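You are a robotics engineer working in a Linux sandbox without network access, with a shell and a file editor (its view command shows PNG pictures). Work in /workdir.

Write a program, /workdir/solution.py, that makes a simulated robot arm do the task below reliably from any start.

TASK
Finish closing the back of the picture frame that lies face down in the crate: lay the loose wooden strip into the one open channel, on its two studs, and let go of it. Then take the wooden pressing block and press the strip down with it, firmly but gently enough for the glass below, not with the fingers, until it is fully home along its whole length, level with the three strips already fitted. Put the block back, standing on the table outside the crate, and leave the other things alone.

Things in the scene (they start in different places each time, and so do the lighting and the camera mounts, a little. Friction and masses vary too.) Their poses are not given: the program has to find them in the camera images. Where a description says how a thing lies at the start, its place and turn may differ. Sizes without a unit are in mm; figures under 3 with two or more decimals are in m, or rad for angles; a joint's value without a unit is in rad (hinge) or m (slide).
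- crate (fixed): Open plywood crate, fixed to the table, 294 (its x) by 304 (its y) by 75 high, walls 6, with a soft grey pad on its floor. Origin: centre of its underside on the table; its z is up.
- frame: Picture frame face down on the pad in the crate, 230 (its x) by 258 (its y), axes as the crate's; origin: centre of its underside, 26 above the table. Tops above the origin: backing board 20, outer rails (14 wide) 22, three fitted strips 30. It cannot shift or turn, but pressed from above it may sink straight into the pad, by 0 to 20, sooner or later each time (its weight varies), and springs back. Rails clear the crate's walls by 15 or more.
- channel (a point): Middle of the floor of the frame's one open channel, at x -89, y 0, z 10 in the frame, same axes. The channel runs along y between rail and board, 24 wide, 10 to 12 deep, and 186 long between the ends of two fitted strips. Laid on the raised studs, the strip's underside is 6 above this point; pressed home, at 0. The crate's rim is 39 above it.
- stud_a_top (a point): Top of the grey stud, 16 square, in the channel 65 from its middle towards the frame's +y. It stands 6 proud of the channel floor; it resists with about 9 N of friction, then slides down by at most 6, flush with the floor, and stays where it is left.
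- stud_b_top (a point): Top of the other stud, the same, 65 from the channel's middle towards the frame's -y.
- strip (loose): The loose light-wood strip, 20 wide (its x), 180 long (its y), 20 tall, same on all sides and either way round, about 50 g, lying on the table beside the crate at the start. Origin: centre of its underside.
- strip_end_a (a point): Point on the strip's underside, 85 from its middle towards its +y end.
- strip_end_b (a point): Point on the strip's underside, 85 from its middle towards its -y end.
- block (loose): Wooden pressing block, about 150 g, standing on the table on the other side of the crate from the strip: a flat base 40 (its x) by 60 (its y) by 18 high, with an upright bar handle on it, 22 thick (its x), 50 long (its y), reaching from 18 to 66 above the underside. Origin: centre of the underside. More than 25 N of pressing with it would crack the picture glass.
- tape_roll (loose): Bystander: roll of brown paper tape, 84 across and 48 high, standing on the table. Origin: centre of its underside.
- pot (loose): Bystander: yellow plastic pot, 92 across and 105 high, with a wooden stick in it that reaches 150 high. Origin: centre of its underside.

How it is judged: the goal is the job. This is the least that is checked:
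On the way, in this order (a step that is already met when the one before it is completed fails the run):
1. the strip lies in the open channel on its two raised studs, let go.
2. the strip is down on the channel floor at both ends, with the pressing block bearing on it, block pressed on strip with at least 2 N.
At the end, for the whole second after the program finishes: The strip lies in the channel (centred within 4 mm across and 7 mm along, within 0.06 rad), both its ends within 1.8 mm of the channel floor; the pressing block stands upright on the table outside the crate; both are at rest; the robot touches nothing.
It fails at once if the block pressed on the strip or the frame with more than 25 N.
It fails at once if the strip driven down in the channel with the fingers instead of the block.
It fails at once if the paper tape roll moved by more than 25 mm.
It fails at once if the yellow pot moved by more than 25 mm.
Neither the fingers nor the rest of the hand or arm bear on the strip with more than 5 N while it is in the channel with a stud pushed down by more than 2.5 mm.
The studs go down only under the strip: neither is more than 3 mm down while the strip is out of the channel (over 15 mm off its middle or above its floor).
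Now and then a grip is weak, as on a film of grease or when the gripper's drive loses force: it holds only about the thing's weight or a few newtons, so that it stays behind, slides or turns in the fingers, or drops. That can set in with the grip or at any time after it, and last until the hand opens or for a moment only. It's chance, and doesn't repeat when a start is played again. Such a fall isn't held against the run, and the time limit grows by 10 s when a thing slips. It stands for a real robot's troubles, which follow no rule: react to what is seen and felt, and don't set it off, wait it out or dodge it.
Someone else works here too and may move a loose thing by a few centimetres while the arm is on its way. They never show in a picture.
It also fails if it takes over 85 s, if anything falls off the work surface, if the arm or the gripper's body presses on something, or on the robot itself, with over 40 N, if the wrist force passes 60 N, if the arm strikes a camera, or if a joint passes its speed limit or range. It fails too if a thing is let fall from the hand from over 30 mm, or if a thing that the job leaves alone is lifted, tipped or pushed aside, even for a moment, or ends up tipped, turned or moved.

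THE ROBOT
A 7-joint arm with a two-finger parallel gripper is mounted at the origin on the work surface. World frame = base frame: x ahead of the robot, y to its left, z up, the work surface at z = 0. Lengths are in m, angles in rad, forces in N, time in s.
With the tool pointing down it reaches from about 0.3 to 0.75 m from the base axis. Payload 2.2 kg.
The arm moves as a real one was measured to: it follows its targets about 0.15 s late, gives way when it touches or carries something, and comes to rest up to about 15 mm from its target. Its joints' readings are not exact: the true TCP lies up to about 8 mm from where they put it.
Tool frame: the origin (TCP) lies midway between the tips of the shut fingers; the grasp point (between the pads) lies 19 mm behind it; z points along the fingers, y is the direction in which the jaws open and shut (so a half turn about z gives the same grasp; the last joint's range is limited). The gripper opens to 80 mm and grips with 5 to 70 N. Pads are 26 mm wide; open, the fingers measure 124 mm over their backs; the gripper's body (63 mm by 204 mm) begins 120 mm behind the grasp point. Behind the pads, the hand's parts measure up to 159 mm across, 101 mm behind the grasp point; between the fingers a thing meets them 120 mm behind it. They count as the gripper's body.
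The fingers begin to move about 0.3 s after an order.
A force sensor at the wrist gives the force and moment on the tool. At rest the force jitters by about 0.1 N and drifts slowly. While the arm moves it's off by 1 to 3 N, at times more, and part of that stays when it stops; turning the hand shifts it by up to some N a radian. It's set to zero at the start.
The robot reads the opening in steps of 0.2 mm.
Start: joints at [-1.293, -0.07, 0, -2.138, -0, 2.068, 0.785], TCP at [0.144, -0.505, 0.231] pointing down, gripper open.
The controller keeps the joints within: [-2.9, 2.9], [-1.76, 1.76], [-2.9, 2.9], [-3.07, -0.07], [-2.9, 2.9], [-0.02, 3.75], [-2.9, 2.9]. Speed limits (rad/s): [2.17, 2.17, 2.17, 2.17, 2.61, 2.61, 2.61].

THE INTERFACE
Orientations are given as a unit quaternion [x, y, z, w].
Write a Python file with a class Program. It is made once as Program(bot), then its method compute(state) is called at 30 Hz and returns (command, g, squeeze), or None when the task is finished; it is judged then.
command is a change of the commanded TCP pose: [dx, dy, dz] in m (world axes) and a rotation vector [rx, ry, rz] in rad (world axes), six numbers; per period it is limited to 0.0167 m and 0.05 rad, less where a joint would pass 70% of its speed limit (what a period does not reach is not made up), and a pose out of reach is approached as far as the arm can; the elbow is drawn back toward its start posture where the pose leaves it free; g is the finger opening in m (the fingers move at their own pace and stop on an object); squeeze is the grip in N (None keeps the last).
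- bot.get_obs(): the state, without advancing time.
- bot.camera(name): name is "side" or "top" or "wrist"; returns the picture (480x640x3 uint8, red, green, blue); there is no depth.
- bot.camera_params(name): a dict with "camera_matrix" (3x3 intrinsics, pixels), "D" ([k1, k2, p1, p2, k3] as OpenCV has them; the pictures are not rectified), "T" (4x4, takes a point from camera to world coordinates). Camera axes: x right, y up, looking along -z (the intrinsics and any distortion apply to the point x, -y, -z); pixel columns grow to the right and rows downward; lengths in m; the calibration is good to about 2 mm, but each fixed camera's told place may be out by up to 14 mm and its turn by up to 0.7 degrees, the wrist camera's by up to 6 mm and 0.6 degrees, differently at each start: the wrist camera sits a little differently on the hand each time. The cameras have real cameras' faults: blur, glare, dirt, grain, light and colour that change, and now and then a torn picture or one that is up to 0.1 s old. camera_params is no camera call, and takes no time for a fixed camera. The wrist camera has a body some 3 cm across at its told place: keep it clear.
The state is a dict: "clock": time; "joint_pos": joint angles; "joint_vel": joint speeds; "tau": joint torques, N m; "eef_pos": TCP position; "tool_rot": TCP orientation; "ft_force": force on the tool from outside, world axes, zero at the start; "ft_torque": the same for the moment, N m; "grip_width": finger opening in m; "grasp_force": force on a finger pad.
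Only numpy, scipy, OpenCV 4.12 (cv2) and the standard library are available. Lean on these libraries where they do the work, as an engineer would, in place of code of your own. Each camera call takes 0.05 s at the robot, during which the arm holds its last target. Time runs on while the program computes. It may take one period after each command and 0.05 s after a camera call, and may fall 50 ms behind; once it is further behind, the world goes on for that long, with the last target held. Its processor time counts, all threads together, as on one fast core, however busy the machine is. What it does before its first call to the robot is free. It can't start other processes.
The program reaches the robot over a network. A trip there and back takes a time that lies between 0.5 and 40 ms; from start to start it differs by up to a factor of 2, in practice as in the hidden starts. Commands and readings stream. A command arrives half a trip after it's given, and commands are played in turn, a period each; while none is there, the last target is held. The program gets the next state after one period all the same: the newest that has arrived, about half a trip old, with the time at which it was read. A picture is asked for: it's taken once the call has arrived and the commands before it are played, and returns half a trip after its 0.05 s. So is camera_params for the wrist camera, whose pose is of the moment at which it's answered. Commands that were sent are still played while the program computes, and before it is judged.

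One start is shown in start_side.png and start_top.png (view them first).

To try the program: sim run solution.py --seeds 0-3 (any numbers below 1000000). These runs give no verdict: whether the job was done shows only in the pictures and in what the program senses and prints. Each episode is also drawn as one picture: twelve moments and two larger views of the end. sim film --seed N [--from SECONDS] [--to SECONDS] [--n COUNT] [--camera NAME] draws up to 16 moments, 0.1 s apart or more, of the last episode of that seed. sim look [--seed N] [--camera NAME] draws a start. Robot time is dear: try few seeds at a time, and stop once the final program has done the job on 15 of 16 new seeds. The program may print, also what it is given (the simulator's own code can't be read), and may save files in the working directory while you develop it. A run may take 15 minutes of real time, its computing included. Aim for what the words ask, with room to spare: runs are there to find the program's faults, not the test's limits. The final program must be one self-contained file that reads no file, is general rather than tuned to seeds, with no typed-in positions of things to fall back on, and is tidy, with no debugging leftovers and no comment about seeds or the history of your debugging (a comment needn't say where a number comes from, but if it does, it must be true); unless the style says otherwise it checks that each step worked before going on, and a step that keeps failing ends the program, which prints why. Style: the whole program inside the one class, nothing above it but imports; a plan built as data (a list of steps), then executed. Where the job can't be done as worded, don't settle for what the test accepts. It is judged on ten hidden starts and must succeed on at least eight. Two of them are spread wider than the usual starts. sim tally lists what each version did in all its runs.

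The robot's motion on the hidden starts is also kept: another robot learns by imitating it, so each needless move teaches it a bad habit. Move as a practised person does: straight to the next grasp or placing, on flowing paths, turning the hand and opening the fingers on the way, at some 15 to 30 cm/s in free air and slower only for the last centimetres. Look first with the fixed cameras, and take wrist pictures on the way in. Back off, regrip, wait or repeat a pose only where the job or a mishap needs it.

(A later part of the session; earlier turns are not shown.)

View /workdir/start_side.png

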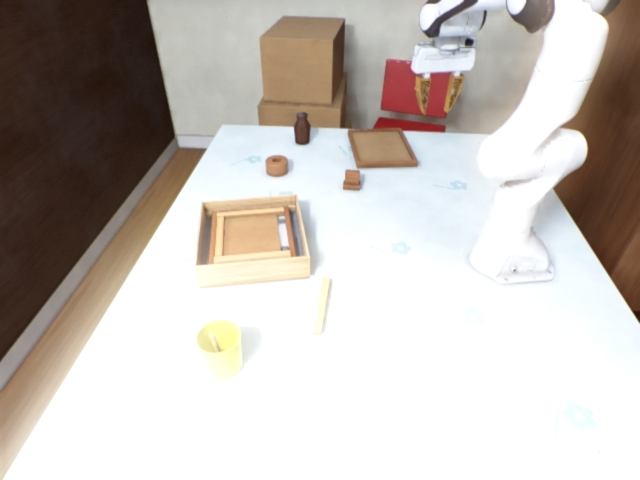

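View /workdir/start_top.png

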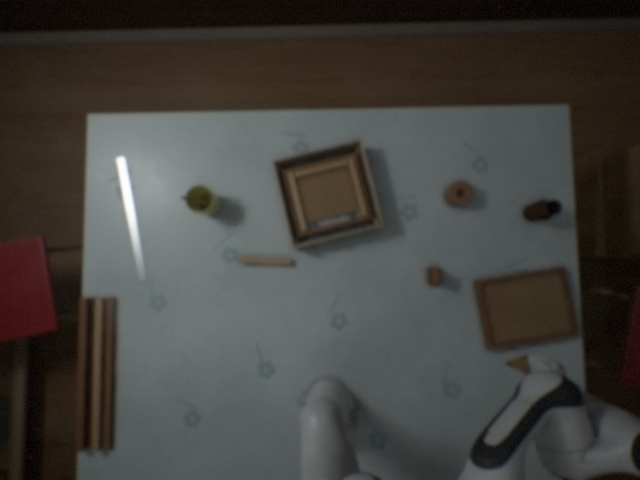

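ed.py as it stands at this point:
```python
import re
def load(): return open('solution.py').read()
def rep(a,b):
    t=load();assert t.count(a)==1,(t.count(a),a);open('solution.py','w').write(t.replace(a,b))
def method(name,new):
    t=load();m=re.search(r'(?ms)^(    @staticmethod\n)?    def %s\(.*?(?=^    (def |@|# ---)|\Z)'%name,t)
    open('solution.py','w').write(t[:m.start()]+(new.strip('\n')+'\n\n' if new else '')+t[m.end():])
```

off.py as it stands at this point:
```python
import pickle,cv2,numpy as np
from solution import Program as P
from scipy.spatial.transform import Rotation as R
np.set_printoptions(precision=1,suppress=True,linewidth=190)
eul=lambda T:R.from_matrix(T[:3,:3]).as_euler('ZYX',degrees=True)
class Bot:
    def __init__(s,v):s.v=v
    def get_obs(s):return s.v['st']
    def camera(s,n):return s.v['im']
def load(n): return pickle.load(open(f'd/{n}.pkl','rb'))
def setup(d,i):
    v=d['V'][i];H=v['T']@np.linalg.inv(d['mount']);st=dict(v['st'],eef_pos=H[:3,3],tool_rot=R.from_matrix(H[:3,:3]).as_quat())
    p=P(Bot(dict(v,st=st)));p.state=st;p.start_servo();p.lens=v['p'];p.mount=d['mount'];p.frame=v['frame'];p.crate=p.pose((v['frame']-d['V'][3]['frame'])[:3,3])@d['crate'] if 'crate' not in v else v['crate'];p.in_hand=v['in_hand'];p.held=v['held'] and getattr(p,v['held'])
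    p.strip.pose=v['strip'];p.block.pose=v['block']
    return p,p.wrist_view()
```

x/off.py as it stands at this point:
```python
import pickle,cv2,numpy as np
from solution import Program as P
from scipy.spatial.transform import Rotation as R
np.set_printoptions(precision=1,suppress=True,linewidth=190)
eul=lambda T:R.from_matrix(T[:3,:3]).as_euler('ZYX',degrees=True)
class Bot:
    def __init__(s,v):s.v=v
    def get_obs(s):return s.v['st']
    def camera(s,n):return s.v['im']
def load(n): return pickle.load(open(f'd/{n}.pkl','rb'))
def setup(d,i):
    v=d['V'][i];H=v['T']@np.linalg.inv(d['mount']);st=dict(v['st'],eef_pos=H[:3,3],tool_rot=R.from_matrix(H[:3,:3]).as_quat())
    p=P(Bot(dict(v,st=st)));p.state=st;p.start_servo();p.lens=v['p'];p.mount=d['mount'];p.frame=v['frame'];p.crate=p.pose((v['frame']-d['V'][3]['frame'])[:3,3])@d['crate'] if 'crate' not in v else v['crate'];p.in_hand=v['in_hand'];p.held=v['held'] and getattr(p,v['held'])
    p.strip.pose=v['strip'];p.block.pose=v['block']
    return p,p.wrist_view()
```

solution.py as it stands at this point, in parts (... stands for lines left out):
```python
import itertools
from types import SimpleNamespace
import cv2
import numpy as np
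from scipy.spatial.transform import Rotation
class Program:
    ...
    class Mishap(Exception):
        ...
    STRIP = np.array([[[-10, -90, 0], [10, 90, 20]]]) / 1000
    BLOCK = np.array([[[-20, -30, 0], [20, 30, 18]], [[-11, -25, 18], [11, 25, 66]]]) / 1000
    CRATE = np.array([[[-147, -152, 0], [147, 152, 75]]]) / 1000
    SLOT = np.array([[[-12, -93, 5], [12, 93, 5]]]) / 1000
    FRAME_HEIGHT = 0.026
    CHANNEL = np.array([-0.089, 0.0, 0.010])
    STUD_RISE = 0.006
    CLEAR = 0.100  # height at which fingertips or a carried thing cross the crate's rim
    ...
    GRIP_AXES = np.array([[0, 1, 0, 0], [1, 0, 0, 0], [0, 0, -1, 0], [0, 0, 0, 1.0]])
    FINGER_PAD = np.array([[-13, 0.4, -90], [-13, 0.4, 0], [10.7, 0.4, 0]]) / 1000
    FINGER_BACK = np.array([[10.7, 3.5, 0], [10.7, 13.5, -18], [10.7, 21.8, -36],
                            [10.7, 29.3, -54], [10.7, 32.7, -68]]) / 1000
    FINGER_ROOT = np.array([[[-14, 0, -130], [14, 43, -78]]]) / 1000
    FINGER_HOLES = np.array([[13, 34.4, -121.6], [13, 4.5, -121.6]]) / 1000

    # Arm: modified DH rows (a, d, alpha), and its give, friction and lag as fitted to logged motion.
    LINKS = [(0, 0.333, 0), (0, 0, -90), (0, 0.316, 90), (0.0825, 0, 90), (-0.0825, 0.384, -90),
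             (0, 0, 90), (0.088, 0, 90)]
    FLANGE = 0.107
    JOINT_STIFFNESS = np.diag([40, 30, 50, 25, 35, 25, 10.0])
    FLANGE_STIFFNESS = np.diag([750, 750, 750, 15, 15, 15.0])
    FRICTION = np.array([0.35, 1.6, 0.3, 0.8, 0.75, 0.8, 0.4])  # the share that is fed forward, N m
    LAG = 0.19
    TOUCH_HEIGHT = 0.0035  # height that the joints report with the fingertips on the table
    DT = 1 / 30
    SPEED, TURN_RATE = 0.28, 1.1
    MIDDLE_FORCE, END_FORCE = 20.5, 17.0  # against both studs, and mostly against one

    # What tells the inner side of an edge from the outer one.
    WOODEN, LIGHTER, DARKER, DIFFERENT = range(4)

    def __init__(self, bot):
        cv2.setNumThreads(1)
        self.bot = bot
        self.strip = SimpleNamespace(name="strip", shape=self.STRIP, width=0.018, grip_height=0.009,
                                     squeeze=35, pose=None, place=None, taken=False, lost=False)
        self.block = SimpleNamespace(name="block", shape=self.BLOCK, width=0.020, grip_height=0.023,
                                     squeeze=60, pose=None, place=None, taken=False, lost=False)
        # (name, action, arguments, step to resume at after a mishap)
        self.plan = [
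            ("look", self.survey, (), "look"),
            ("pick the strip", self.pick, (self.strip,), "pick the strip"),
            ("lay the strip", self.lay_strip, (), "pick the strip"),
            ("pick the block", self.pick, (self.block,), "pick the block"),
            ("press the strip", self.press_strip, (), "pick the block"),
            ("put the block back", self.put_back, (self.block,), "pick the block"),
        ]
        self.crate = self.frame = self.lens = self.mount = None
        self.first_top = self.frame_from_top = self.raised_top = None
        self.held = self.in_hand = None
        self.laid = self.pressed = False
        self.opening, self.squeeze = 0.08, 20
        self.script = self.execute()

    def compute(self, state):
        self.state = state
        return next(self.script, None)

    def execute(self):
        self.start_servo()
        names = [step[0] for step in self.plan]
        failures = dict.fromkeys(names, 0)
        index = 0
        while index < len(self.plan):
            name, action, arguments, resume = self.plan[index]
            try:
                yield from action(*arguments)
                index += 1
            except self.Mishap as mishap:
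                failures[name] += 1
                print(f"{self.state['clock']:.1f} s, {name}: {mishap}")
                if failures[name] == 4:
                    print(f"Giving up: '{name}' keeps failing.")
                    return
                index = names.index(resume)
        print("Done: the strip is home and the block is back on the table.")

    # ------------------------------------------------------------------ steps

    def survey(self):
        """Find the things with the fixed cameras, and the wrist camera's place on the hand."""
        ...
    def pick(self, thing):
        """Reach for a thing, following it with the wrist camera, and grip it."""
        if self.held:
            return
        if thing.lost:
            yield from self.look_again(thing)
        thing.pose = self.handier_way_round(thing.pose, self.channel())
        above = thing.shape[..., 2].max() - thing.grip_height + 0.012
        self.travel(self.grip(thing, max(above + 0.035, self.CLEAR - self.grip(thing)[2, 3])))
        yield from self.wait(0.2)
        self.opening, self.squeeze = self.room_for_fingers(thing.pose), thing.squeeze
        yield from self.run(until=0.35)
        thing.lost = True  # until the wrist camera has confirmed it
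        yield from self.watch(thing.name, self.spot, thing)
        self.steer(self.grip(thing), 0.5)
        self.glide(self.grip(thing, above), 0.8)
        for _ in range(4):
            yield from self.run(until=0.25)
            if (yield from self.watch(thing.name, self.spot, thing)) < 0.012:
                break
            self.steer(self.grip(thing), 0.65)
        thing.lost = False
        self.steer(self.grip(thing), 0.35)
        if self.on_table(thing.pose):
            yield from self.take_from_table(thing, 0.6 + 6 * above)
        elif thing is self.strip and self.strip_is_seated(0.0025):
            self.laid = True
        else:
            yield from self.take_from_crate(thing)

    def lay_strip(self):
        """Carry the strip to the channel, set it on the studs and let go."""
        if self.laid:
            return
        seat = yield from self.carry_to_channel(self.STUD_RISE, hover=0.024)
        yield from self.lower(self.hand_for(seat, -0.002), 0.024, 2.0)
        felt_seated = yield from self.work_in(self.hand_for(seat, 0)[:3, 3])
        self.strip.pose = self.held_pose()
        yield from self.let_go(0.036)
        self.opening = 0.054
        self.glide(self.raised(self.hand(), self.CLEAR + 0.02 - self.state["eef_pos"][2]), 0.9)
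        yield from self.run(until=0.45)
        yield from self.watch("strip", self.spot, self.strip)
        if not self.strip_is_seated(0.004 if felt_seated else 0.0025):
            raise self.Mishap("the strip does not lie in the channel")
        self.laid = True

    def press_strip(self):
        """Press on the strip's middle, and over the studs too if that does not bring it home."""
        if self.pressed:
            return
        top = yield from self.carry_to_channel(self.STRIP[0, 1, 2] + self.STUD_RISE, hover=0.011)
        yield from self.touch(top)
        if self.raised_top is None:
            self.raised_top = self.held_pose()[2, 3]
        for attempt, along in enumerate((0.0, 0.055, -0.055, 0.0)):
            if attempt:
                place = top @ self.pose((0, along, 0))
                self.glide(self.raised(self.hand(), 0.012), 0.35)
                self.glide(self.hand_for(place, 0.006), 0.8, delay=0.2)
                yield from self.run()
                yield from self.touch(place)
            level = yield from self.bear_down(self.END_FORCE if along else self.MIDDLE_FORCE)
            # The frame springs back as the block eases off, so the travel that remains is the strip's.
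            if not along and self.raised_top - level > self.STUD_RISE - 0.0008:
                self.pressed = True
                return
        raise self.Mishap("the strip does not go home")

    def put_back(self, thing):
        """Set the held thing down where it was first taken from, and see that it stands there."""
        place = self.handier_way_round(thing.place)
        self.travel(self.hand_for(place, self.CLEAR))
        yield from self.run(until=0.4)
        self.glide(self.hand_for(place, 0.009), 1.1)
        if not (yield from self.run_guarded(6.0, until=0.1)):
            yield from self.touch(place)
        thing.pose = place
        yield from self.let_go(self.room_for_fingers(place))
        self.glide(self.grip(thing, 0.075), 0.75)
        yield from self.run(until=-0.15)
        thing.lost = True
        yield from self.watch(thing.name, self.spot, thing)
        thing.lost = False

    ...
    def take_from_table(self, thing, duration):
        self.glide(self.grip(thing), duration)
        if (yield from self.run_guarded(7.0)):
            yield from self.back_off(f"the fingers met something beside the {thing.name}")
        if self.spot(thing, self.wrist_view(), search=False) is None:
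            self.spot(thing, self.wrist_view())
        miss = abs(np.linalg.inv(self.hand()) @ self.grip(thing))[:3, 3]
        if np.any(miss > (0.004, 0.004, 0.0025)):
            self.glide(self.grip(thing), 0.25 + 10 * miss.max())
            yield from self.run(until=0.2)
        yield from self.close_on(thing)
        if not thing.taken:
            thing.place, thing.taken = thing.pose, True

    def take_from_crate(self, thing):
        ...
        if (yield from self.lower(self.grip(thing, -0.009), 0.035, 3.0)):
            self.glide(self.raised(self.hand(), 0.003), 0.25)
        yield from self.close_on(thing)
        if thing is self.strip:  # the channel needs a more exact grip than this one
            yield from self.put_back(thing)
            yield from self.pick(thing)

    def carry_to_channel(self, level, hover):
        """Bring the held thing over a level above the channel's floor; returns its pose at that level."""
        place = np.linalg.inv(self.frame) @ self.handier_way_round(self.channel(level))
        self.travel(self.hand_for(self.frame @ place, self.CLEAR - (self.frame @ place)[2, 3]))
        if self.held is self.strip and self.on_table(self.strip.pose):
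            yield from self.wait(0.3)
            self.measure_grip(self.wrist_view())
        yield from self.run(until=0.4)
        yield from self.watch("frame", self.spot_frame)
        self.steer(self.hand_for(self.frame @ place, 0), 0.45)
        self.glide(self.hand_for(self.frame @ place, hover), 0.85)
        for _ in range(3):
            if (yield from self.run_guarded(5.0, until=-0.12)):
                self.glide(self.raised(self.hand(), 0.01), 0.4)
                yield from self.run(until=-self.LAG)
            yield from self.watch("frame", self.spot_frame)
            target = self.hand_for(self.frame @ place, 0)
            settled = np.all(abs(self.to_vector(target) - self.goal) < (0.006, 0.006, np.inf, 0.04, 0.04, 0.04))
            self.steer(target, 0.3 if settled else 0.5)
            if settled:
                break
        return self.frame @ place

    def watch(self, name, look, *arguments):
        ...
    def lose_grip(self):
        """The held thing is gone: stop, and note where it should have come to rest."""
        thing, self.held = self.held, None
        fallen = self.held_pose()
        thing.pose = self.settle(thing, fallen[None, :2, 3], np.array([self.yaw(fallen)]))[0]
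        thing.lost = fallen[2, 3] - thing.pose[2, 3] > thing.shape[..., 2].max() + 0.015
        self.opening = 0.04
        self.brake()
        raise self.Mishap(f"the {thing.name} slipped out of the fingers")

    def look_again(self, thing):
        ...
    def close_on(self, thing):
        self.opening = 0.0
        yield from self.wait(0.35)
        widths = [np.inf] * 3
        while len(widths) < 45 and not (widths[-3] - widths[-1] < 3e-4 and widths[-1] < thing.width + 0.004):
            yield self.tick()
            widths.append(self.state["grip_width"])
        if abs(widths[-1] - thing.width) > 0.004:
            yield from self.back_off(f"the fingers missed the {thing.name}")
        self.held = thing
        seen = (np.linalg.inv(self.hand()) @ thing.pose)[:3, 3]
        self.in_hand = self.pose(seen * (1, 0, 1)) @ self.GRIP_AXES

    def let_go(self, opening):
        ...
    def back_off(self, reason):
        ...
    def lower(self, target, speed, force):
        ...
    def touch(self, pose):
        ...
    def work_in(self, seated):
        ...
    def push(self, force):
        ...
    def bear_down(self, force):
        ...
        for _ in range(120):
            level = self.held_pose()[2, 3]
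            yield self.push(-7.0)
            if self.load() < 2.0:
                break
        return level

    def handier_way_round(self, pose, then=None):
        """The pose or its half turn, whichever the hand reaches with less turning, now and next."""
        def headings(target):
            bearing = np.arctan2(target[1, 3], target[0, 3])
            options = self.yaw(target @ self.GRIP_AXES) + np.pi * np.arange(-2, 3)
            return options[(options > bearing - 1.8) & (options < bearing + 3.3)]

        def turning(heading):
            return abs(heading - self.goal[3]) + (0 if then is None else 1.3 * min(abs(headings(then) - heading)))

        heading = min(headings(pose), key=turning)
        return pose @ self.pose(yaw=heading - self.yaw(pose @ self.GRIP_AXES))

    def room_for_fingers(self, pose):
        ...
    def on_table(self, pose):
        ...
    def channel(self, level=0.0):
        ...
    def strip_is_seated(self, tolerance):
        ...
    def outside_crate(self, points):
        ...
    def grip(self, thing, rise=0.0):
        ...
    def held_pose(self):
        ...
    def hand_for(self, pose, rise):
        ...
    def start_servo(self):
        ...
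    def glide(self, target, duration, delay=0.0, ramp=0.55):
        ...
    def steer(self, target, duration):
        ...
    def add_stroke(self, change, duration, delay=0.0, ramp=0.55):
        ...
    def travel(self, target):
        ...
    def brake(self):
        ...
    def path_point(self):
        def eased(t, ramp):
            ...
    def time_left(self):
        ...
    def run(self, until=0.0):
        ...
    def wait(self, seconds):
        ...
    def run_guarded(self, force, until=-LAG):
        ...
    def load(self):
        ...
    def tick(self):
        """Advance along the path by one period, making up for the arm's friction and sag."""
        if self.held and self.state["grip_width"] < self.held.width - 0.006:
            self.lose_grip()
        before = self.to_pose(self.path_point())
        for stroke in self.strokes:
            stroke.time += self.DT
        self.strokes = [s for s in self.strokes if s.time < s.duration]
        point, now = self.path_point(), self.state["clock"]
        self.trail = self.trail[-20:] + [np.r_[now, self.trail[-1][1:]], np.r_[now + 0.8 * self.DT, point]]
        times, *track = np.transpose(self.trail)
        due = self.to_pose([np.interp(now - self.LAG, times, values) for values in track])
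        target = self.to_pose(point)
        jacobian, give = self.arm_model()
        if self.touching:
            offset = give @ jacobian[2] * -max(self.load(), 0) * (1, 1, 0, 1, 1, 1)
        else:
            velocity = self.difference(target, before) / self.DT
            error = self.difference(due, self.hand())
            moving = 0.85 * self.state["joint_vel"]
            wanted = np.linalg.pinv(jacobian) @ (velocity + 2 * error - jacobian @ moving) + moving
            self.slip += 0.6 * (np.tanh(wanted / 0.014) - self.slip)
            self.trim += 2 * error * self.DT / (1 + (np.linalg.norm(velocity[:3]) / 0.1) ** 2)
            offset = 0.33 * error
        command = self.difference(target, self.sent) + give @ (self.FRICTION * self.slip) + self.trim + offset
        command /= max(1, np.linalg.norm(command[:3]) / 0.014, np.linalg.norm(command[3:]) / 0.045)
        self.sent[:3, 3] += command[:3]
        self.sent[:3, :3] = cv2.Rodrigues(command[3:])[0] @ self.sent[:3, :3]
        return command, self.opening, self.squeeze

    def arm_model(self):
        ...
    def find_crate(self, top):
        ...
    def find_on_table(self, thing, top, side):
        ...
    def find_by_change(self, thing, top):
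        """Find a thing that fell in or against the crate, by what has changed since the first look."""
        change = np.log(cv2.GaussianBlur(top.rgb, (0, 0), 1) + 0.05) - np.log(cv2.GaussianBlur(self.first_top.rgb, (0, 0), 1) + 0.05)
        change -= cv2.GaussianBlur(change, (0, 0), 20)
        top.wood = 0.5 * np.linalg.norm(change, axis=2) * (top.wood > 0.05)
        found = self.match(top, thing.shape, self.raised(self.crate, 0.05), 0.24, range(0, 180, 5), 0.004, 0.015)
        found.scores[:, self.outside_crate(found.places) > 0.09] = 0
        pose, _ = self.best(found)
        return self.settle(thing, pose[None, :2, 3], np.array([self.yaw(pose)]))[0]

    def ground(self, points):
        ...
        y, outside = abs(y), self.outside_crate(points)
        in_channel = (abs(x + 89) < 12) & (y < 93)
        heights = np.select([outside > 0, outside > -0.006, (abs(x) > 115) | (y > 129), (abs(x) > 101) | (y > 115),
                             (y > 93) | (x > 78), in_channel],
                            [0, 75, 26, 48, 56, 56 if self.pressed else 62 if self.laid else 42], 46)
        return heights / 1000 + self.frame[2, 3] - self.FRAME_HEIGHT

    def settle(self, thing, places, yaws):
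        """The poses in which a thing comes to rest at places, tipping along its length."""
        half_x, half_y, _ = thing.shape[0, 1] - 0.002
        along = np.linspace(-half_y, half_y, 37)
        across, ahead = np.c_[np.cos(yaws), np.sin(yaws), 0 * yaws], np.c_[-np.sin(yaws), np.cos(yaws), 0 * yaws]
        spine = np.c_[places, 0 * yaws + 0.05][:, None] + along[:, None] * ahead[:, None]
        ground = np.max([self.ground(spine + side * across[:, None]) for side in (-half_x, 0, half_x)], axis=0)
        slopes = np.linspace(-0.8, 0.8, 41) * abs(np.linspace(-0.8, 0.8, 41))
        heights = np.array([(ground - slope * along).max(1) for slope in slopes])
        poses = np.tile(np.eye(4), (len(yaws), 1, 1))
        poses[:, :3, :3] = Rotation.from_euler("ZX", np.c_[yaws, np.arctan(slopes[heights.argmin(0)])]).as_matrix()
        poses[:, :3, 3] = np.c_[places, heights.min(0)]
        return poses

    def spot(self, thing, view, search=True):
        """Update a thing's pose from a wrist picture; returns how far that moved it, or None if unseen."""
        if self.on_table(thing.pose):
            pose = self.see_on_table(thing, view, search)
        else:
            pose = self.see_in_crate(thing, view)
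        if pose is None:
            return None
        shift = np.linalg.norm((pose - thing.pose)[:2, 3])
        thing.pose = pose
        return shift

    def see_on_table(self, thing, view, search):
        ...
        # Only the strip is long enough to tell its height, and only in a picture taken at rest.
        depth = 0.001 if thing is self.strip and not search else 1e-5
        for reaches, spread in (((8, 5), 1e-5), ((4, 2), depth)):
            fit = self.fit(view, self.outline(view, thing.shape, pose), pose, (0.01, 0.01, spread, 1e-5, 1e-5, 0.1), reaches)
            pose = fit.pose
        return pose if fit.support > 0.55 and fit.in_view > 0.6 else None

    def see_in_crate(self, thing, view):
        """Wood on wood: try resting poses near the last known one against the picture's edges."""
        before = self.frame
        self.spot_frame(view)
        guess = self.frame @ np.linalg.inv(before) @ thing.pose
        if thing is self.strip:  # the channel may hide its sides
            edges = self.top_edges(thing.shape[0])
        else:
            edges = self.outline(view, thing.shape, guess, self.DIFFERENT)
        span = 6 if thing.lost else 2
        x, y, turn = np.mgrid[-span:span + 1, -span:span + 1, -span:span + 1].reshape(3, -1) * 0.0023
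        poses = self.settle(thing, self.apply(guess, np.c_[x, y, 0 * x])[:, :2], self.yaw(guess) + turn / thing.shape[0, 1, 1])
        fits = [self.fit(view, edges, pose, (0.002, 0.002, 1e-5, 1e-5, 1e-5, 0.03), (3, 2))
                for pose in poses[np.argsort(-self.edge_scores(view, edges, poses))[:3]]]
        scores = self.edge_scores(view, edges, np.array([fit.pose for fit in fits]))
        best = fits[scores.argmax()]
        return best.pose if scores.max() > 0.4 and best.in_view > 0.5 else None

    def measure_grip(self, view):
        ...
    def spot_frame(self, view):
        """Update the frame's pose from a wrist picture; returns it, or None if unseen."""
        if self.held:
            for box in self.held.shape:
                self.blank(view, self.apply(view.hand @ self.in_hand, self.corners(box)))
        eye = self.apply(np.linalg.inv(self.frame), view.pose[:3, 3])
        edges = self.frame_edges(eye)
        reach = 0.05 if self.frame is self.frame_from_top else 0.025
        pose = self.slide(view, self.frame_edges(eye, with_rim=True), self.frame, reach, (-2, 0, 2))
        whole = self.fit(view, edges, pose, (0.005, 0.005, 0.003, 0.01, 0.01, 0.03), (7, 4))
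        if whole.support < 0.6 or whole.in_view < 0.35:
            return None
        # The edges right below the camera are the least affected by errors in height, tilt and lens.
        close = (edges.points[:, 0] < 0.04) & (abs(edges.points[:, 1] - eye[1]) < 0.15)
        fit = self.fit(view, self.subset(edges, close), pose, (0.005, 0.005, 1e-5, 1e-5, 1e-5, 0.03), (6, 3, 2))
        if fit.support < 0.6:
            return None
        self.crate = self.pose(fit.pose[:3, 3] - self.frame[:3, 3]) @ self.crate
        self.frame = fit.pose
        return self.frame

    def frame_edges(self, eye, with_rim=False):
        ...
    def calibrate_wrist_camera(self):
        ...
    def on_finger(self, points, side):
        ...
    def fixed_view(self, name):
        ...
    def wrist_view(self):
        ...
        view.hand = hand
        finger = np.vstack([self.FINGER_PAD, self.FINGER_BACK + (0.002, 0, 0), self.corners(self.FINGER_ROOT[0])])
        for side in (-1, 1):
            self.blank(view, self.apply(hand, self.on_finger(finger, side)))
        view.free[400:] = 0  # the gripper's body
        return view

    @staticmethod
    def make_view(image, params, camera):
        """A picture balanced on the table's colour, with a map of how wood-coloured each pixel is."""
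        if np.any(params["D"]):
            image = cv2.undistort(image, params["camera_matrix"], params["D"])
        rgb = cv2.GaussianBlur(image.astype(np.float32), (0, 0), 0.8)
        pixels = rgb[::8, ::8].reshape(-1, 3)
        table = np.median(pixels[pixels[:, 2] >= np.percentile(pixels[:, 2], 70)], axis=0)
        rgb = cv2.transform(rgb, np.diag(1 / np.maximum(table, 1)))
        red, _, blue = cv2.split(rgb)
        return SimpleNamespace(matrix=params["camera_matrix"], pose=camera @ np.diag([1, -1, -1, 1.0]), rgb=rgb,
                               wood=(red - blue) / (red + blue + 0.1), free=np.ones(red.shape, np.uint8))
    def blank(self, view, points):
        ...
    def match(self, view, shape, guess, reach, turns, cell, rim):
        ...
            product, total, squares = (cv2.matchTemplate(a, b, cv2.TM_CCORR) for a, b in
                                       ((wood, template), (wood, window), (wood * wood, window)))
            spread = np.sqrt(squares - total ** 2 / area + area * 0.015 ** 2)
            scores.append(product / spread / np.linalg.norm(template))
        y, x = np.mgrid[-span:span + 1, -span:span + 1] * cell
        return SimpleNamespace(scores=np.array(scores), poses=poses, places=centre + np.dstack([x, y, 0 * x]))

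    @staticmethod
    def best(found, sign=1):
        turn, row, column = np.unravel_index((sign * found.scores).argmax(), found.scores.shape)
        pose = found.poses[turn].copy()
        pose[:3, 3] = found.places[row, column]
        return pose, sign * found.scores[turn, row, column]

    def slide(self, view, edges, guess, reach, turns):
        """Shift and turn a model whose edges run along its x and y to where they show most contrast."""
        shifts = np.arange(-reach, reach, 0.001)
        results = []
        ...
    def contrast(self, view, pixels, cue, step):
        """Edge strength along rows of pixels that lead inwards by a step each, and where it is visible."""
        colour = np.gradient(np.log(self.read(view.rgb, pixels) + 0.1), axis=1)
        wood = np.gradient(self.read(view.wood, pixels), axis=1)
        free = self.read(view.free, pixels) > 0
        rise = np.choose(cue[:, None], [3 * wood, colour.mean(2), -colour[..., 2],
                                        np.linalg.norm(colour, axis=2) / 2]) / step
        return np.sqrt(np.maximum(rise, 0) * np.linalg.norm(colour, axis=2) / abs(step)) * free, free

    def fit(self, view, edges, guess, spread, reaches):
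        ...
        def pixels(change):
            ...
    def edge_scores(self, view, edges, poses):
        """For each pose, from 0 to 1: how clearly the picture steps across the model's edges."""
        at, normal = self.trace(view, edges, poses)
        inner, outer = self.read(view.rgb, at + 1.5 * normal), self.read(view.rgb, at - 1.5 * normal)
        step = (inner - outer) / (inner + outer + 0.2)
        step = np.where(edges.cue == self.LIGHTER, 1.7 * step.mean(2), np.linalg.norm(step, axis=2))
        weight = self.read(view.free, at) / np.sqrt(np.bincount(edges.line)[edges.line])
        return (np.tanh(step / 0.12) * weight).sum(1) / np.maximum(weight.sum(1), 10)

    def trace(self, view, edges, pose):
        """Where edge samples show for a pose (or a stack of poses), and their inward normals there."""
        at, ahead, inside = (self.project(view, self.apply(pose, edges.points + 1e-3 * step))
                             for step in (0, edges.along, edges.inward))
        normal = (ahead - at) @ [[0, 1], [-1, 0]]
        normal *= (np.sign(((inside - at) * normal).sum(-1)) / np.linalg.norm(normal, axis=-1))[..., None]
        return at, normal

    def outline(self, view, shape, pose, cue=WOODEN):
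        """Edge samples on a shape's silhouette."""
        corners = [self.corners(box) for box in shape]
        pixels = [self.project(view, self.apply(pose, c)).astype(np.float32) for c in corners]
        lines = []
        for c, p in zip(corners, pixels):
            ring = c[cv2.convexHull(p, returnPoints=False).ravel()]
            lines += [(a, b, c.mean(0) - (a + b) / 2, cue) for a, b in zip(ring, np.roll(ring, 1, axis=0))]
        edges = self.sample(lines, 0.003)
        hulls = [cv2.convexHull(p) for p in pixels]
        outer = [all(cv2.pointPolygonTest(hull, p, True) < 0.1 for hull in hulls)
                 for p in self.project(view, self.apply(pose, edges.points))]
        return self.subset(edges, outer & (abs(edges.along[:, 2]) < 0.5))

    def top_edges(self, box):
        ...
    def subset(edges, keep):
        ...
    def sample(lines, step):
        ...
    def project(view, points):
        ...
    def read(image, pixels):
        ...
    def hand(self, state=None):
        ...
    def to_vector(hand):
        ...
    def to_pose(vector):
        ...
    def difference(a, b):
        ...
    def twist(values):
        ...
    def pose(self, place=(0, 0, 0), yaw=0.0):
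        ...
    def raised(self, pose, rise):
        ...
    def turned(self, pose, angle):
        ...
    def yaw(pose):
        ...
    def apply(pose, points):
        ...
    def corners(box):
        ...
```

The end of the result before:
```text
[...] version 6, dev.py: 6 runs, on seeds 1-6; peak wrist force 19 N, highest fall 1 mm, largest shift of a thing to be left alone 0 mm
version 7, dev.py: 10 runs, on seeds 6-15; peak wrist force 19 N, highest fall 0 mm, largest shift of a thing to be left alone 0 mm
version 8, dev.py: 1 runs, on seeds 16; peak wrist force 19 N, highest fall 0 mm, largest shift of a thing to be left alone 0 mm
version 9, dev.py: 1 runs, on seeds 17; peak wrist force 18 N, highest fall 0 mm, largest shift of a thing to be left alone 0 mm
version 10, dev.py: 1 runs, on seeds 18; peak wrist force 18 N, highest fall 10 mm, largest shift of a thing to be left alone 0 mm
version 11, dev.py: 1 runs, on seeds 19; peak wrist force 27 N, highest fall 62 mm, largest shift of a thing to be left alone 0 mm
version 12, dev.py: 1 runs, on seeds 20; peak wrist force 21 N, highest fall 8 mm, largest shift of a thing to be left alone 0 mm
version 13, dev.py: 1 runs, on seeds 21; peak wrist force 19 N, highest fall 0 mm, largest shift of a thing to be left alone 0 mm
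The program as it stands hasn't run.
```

```bash
cd /workdir; python3 - <<'E'
from ed import *
method('__init__','''
    def __init__(self, bot):
        cv2.setNumThreads(1)
        self.bot = bot
        # width: opening when gripped; grip_height: of the fingertips over the underside;
        # place: where it was first taken from; lost: to be searched for with the fixed cameras.
        self.strip = SimpleNamespace(name="strip", shape=self.STRIP, width=0.018, grip_height=0.009,
                                     squeeze=35, pose=None, place=None, lost=False)
        self.block = SimpleNamespace(name="block", shape=self.BLOCK, width=0.020, grip_height=0.023,
                                     squeeze=60, pose=None, place=None, lost=False)
        self.crate = self.frame = self.frame_from_top = self.first_top = self.lens = self.mount = None
        self.held = self.in_hand = None
        self.grip_faltered = self.laid = self.stood_proud = self.pressed = False
        self.opening, self.squeeze = 0.08, 20
        # (name, action, whether it is needed): after a mishap the plan is gone through again.
        self.plan = [
            ("look", self.survey, lambda: self.first_top is None),
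            ("pick the strip", lambda: self.pick(self.strip), lambda: not self.laid and not self.held),
            ("lay the strip", self.lay_strip, lambda: self.held is self.strip),
            ("pick the block", lambda: self.pick(self.block), lambda: not self.held),
            ("press the strip", self.press_strip, lambda: not self.pressed),
            ("put the block back", lambda: self.put_back(self.block), lambda: True),
        ]
        self.script = self.execute()
''')
method('execute','''
    def execute(self):
        self.start_servo()
        failures = []
        while True:
            try:
                for name, action, needed in self.plan:
                    if needed():
                        yield from action()
                print("Done: the strip is home and the block is back on the table.")
                return
            except self.Mishap as mishap:
                print(f"{self.state['clock']:.1f} s, {name}: {mishap}")
                failures.append(name)
                if failures.count(name) == self.TRIES:
                    print(f"Giving up: '{name}' keeps failing.")
                    return
''')
rep("    DT = 1 / 30\n","    DT = 1 / 30\n    TRIES = 4\n")
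rep("        if self.held:\n            return\n        if thing.lost","        if thing.lost")
rep("        if self.laid:\n            return\n","")
rep('''        self.steer(self.grip(thing), 0.5)
''','''        thing.pose = self.handier_way_round(thing.pose, margin=0.08)
        self.steer(self.grip(thing), 0.5)
''')
rep("thing is self.strip and self.strip_is_seated(0.0025)","thing is self.strip and self.strip_is_seated(0.0025) and not self.stood_proud")
rep("def handier_way_round(self, pose, then=None):","def handier_way_round(self, pose, then=None, margin=0.33):")
rep("return options[(options > bearing - 1.8) & (options < bearing + 3.3)]","return options[abs(bearing + np.pi / 4 - options) < self.LAST_JOINT_RANGE - margin]")
rep("    FLANGE = 0.107\n","    FLANGE = 0.107\n    LAST_JOINT_RANGE = 2.9\n")
rep('''        yield from self.watch("strip", self.spot, self.strip)
        if not self.strip_is_seated(0.004 if felt_seated else 0.0025):
''','''        seen = self.spot(self.strip, self.wrist_view()) is not None
        if not (self.strip_is_seated(0.004) if felt_seated else seen and self.strip_is_seated(0.0025)):
''')
rep('''        if not thing.taken:
            thing.place, thing.taken = thing.pose, True
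''','''        if thing.place is None:
            thing.place = thing.pose
''')
method('press_strip','''
    def press_strip(self):
        """Press on the strip's middle, and over the studs too if that does not bring it home."""
        top = yield from self.carry_to_channel(self.STRIP[0, 1, 2] + self.STUD_RISE, hover=0.011)
        yield from self.touch(top)
        excess = self.held_pose()[2, 3] - top[2, 3]
        if excess > 0.003 and not self.grip_faltered:
            self.laid, self.stood_proud = False, True
            yield from self.put_back(self.block)
            raise self.Mishap("the strip stands too high to be on its studs")
        self.in_hand[2, 3] += max(excess, 0)
        # The frame springs back as the block eases off, so the travel that remains is the strip's.
        level = yield from self.bear_down(self.MIDDLE_FORCE)
        if top[2, 3] - level < self.STUD_RISE - 0.001:
            for along in (0.055, -0.055, 0.0):
                place = top @ self.pose((0, along, 0))
                self.glide(self.raised(self.hand(), 0.012), 0.35)
                self.glide(self.hand_for(place, 0.006), 0.8, delay=0.2)
                yield from self.run()
                yield from self.touch(place)
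                level = yield from self.bear_down(self.END_FORCE if along else self.MIDDLE_FORCE)
            if top[2, 3] - level < self.STUD_RISE - 0.002:
                raise self.Mishap("the strip does not go home")
        self.pressed = True
''')
rep("        self.travel(self.hand_for(place, self.CLEAR))\n","        yield from self.set_off(place)\n")
rep('''        self.travel(self.hand_for(self.frame @ place, self.CLEAR - (self.frame @ place)[2, 3]))
        if self.held is self.strip and self.on_table(self.strip.pose):
            yield from self.wait(0.3)
''','''        yield from self.set_off(self.frame @ place)
        if self.held is self.strip and self.outside_crate(self.state["eef_pos"]) > 0:
''')
rep('''    def carry_to_channel(''','''    def set_off(self, place):
        """Start carrying the held thing to above a place; if the grip is felt to be weak, grip anew."""
        thing = self.held
        for _ in range(self.TRIES):
            start, thing.pose = self.hand(), self.held_pose()
            standing = thing.pose[2, 3] < self.ground(thing.pose[:3, 3]) + 0.01
            self.travel(self.hand_for(place, self.CLEAR - place[2, 3]))
            for _ in range(9):
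                yield self.tick()
                if standing and self.grip_is_weak():
                    break
            else:
                return
            print(f"The grip on the {thing.name} is weak: gripping again.")
            self.brake()
            self.glide(start, 0.35)
            yield from self.let_go(0.036)
            yield from self.close_on(thing)
        raise self.Mishap("the gripper has no force")

    def grip_is_weak(self):
        return self.state["grasp_force"] < 0.25 * self.squeeze

    def carry_to_channel(''')
rep("        self.held = thing\n","        self.held, self.grip_faltered = thing, False\n")
rep('''            self.lose_grip()
''','''            self.lose_grip()
        self.grip_faltered |= self.state["grasp_force"] < 0.7 * self.squeeze
''')
rep('''        else:
            pose = self.see_in_crate(thing, view)
''','''        else:
            pose = self.see_strip_in_crate(view) if thing is self.strip else self.see_block_in_crate(view)
''')
method('see_in_crate','''
    def see_strip_in_crate(self, view):
        """Wood on wood: try resting poses near the last known one against the edges of its top face."""
        strip, before = self.strip, self.frame
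        self.spot_frame(view)
        guess = self.frame @ np.linalg.inv(before) @ strip.pose
        edges = self.sample(self.ring(self.corners(self.STRIP[0])[[1, 3, 7, 5]], self.LIGHTER), 0.004)
        span = 6 if strip.lost else 2
        x, y, swing = np.mgrid[-span:span + 1, -span:span + 1, -span:span + 1].reshape(3, -1) * 0.0023
        poses = self.settle(strip, self.apply(guess, np.c_[x, y, 0 * x]), self.yaw(guess) + swing / 0.09)
        fits = [self.fit(view, edges, pose, (0.002, 0.002, 0, 0, 0, 0.03), (3, 2))
                for pose in poses[np.argsort(-self.edge_scores(view, edges, poses))[:3]]]
        scores = self.edge_scores(view, edges, np.array([fit.pose for fit in fits]))
        best = fits[scores.argmax()]
        return best.pose if scores.max() > 0.45 and best.in_view > 0.5 else None

    def see_block_in_crate(self, view):
        """The block is the only broad patch of reddish wood."""
        red, green, _ = cv2.split(view.rgb)
        redness = (red - green) / (red + green + 0.1)
        view.wood = 2 * (redness - np.median(redness))
        pose = self.block.pose
        for reach in (0.1, 0.03):  # its height, and so its parallax, depends on where it stands
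            upright = self.pose(pose[:3, 3], self.yaw(pose))
            pose, score = self.best(self.match(view, self.BLOCK, upright, reach, range(-90, 90, 6), 0.0025, 0.015))
            pose = self.at_rest(self.block, pose)
        return pose if score > 0.6 else None
''')
method('top_edges','''
    @staticmethod
    def ring(points, cue):
        """The lines round a convex ring of points."""
        return [(a, b, points.mean(0) - (a + b) / 2, cue) for a, b in zip(points, np.roll(points, 1, axis=0))]
''')
rep("def outline(self, view, shape, pose, cue=WOODEN):","def outline(self, view, shape, pose):")
rep('''        lines = []
        for c, p in zip(corners, pixels):
            ring = c[cv2.convexHull(p, returnPoints=False).ravel()]
            lines += [(a, b, c.mean(0) - (a + b) / 2, cue) for a, b in zip(ring, np.roll(ring, 1, axis=0))]
        edges = self.sample(lines, 0.003)
''','''        rings = [c[cv2.convexHull(p, returnPoints=False).ravel()] for c, p in zip(corners, pixels)]
        edges = self.sample([line for points in rings for line in self.ring(points, self.WOODEN)], 0.003)
''')
rep("WOODEN, LIGHTER, DARKER, DIFFERENT = range(4)","WOODEN, LIGHTER, DARKER = range(3)")
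rep("-colour[..., 2],\n                                        np.linalg.norm(colour, axis=2) / 2])","-colour[..., 2]])")
rep('''        step = (inner - outer) / (inner + outer + 0.2)
        step = np.where(edges.cue == self.LIGHTER, 1.7 * step.mean(2), np.linalg.norm(step, axis=2))
''','''        step = ((inner - outer) / (inner + outer + 0.2)).mean(2)
''');rep("np.tanh(step / 0.12)","np.tanh(step / 0.07)")
rep("from 0 to 1: how clearly the picture steps across the model's edges","up to 1: how clearly the picture gets lighter inside the model's edges")
rep('''        spine = np.c_[places, 0 * yaws + 0.05][:, None]''','''        spine = places[:, None]''')
rep("np.c_[places, heights.min(0)]","np.c_[places[:, :2], heights.min(0)]")
rep("self.settle(thing, fallen[None, :2, 3], np.array([self.yaw(fallen)]))[0]","self.at_rest(thing, fallen)")
rep("self.settle(thing, pose[None, :2, 3], np.array([self.yaw(pose)]))[0]","self.at_rest(thing, pose)")
rep("    def settle(",'''    def at_rest(self, thing, pose):
        return self.settle(thing, pose[None, :3, 3], np.array([self.yaw(pose)]))[0]

    def settle(''')
rep("        self.opening = 0.04\n","        self.opening = self.room_for_fingers(thing.pose)\n")
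t=load().replace("1e-5","0");open('solution.py','w').write(t)
E
cat > t6.py <<'E'
from off import *
for n,ids,pos in(('e21',range(17,23),None),('e19',range(15,21),1)):
    d=load(n)
    for i in ids:
        p,v=setup(d,i);p.laid=p.pressed=True;o=p.best;sc=[]
        p.best=lambda *a:(sc.append(o(*a)[1]),o(*a))[1]
        if pos is None:p.block.pose=p.channel(.02)@p.pose((.03,-.04,0),.4)
        r=p.see_block_in_crate(v);print(n,i,np.round(sc,2).tolist(),None if r is None else ((np.linalg.inv(p.channel())@r)[:3,3]*1e3,eul(np.linalg.inv(p.channel())@r)))
class B:
    def __init__(s,d,k):s.d=d;s.k=k
    def get_obs(s):return s.d['st']
    def camera(s,n):return s.d[n][s.k]
    def camera_params(s,n):return s.d[n+'_p']
for i in range(24):
    d=load(f's{i}');row=[]
    for k in range(3):
        p=P(B(d,k));p.state=d['st'];p.start_servo();o=p.find_on_table;sc=[]
        def f(*a): r=o(*a);sc.append('%.2f'%r[1]);return r
        p.find_on_table=f
        try: next(p.survey());row.append(np.r_[p.channel()[:2,3]*1e3,eul(p.frame)[0],p.strip.pose[:2,3]*1e3,p.block.pose[:2,3]*1e3,eul(p.block.pose)[0]%180,p.mount[:3,3]*1e3,(np.linalg.inv(p.frame)@p.crate)[0,3]*1e3])
        except P.Mishap as e: print('   ',k,e)
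    print(i,*sc,row[0].round().astype(int),np.ptp(row,axis=0).round().astype(int))
E
OMP_NUM_THREADS=1 python3 t6.py
```

```text
e21 17 [0.5400000214576721, 0.5299999713897705] None
e21 18 [0.5199999809265137, 0.5099999904632568] None
e21 19 [0.5400000214576721, 0.5299999713897705] None
e21 20 [0.5600000023841858, 0.5600000023841858] None
e21 21 [0.5099999904632568, 0.5] None
e21 22 [0.5899999737739563, 0.6499999761581421] (array([  29.6, -126.6,   20. ]), array([88.9,  0. , -0. ]))
e19 15 [0.49000000953674316, 0.4699999988079071] None
e19 16 [0.6000000238418579, 0.7699999809265137] (array([  43.2, -246.7,  -36. ]), array([ 5.4, -0. , -0. ]))
e19 17 [0.7200000286102295, 0.7799999713897705] (array([  31.7, -252.5,  -36. ]), array([69.6,  0. , -0. ]))
e19 18 [0.75, 0.8199999928474426] (array([  24.7, -242.7,  -36. ]), array([-75.8,  -0. ,  -0. ]))
e19 19 [0.4699999988079071, 0.6000000238418579] None
e19 20 [0.5199999809265137, 0.7099999785423279] (array([  48.7, -243.3,  -36. ]), array([ 3.,  0., -0.]))
0 0.87 0.78 [ 507  144  -50  609 -195  555  405  111   69  -26 -186    3] [0 0 0 0 0 0 0 0 0 0 0 0]
1 0.89 0.90 [ 601 -119   47  501 -270  447  240   45   69  -19 -187   -1] [0 0 0 0 0 0 0 0 0 0 0 0]
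2 0.92 0.92 [ 553  129  -43  465 -279  405  276  111   71  -23 -189    3] [0 0 0 0 0 0 0 0 0 0 0 0]
3 0.90 0.70 [ 506   60    9  492 -297  501  288   21   66  -24 -185   -3] [0 0 0 0 0 3 0 0 0 0 0 0]
4 0.90 0.87 [ 625   77  -43  501 -216  420  330   45   65  -23 -192   -3] [0 0 0 0 0 0 0 0 0 0 0 0]
5 0.90 0.89 [ 466  133  -23  384  423  441 -321   57   62  -24 -190   -1] [0 0 0 0 0 0 0 0 0 0 0 0]
6 0.92 0.93 [ 497  116  -13  498  354  474 -264   12   67  -25 -184    3] [2 8 0 0 0 0 0 0 1 0 1 1]
7 0.91 0.87 [ 505   68  -27  498 -240  348  270   45   66  -21 -186    1] [0 0 0 0 0 0 0 0 0 0 0 0]
8 0.91 0.88 [ 581 -126   30  489  294  504 -225   33   68  -20 -187   -1] [2 4 0 0 0 0 0 0 0 0 0 0]
9 0.91 0.86 [ 522   17   29  417  327  366 -393   87   67  -25 -186   -4] [ 2  2  0  0  0  0  3 12  0  0  0  1]
10 0.92 0.87 [ 614   52  -36  420 -282  525  234   69   70  -20 -191   -3] [0 0 0 0 0 0 0 0 0 0 0 0]
11 0.88 0.90 [ 580   -1  -49  372  426  414 -336   90   71  -24 -191    3] [0 0 0 0 0 0 0 0 0 0 0 0]
12 0.92 0.91 [ 510   70  -34  435 -390  393  393  168   65  -23 -184   -1] [0 0 0 0 0 0 0 0 0 0 0 0]
13 0.83 0.86 [ 539   90  -25  546 -186  519  321   33   67  -25 -185    1] [0 0 0 0 0 0 0 0 0 0 0 0]
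14 0.88 0.90 [ 562   -9   38  450  408  552 -261   45   69  -25 -186   -4] [0 0 0 0 0 0 0 0 0 0 0 0]
15 0.90 0.92 [ 620   -2  -46  504  261  420 -264   45   64  -18 -184   -1] [0 0 0 0 0 0 0 0 0 0 0 0]
16 0.85 0.90 [ 502  -95  -16  495 -348  525  369   69   69  -22 -185   -2] [0 2 0 6 3 0 0 0 0 0 0 2]
17 0.91 0.90 [ 578  -32  -14  420  267  498 -405   45   63  -21 -184    2] [ 0  2  0  0  0  3  0 12  0  0  0  0]
18 0.89 0.89 [ 555  129  -43  492  351  492 -366  159   70  -24 -184   -3] [0 0 0 0 0 3 0 0 0 0 0 0]
19 0.91 0.93 [ 564  100  -44  510  363  399 -222    0   69  -20 -188    1] [0 0 0 0 0 0 0 0 0 0 0 0]
20 0.90 0.91 [ 539  -99    3  498  348  432 -342   57   65  -24 -185    2] [ 0  0  0  0  0  3  0 12  0  0  0  0]
21 0.93 0.91 [ 534   90  -42  531  354  594 -390   93   65  -23 -186    1] [0 0 0 0 0 0 0 0 0 0 0 0]
22 0.92 0.86 [ 534  -75   15  492  375  363 -321   12   69  -24 -189    2] [0 2 0 0 0 0 0 0 0 0 0 1]
23 0.93 0.89 [ 621   88  -41  522 -282  498  273   33   67  -23 -184    2] [0 0 0 0 0 0 0 0 0 0 0 0]
```

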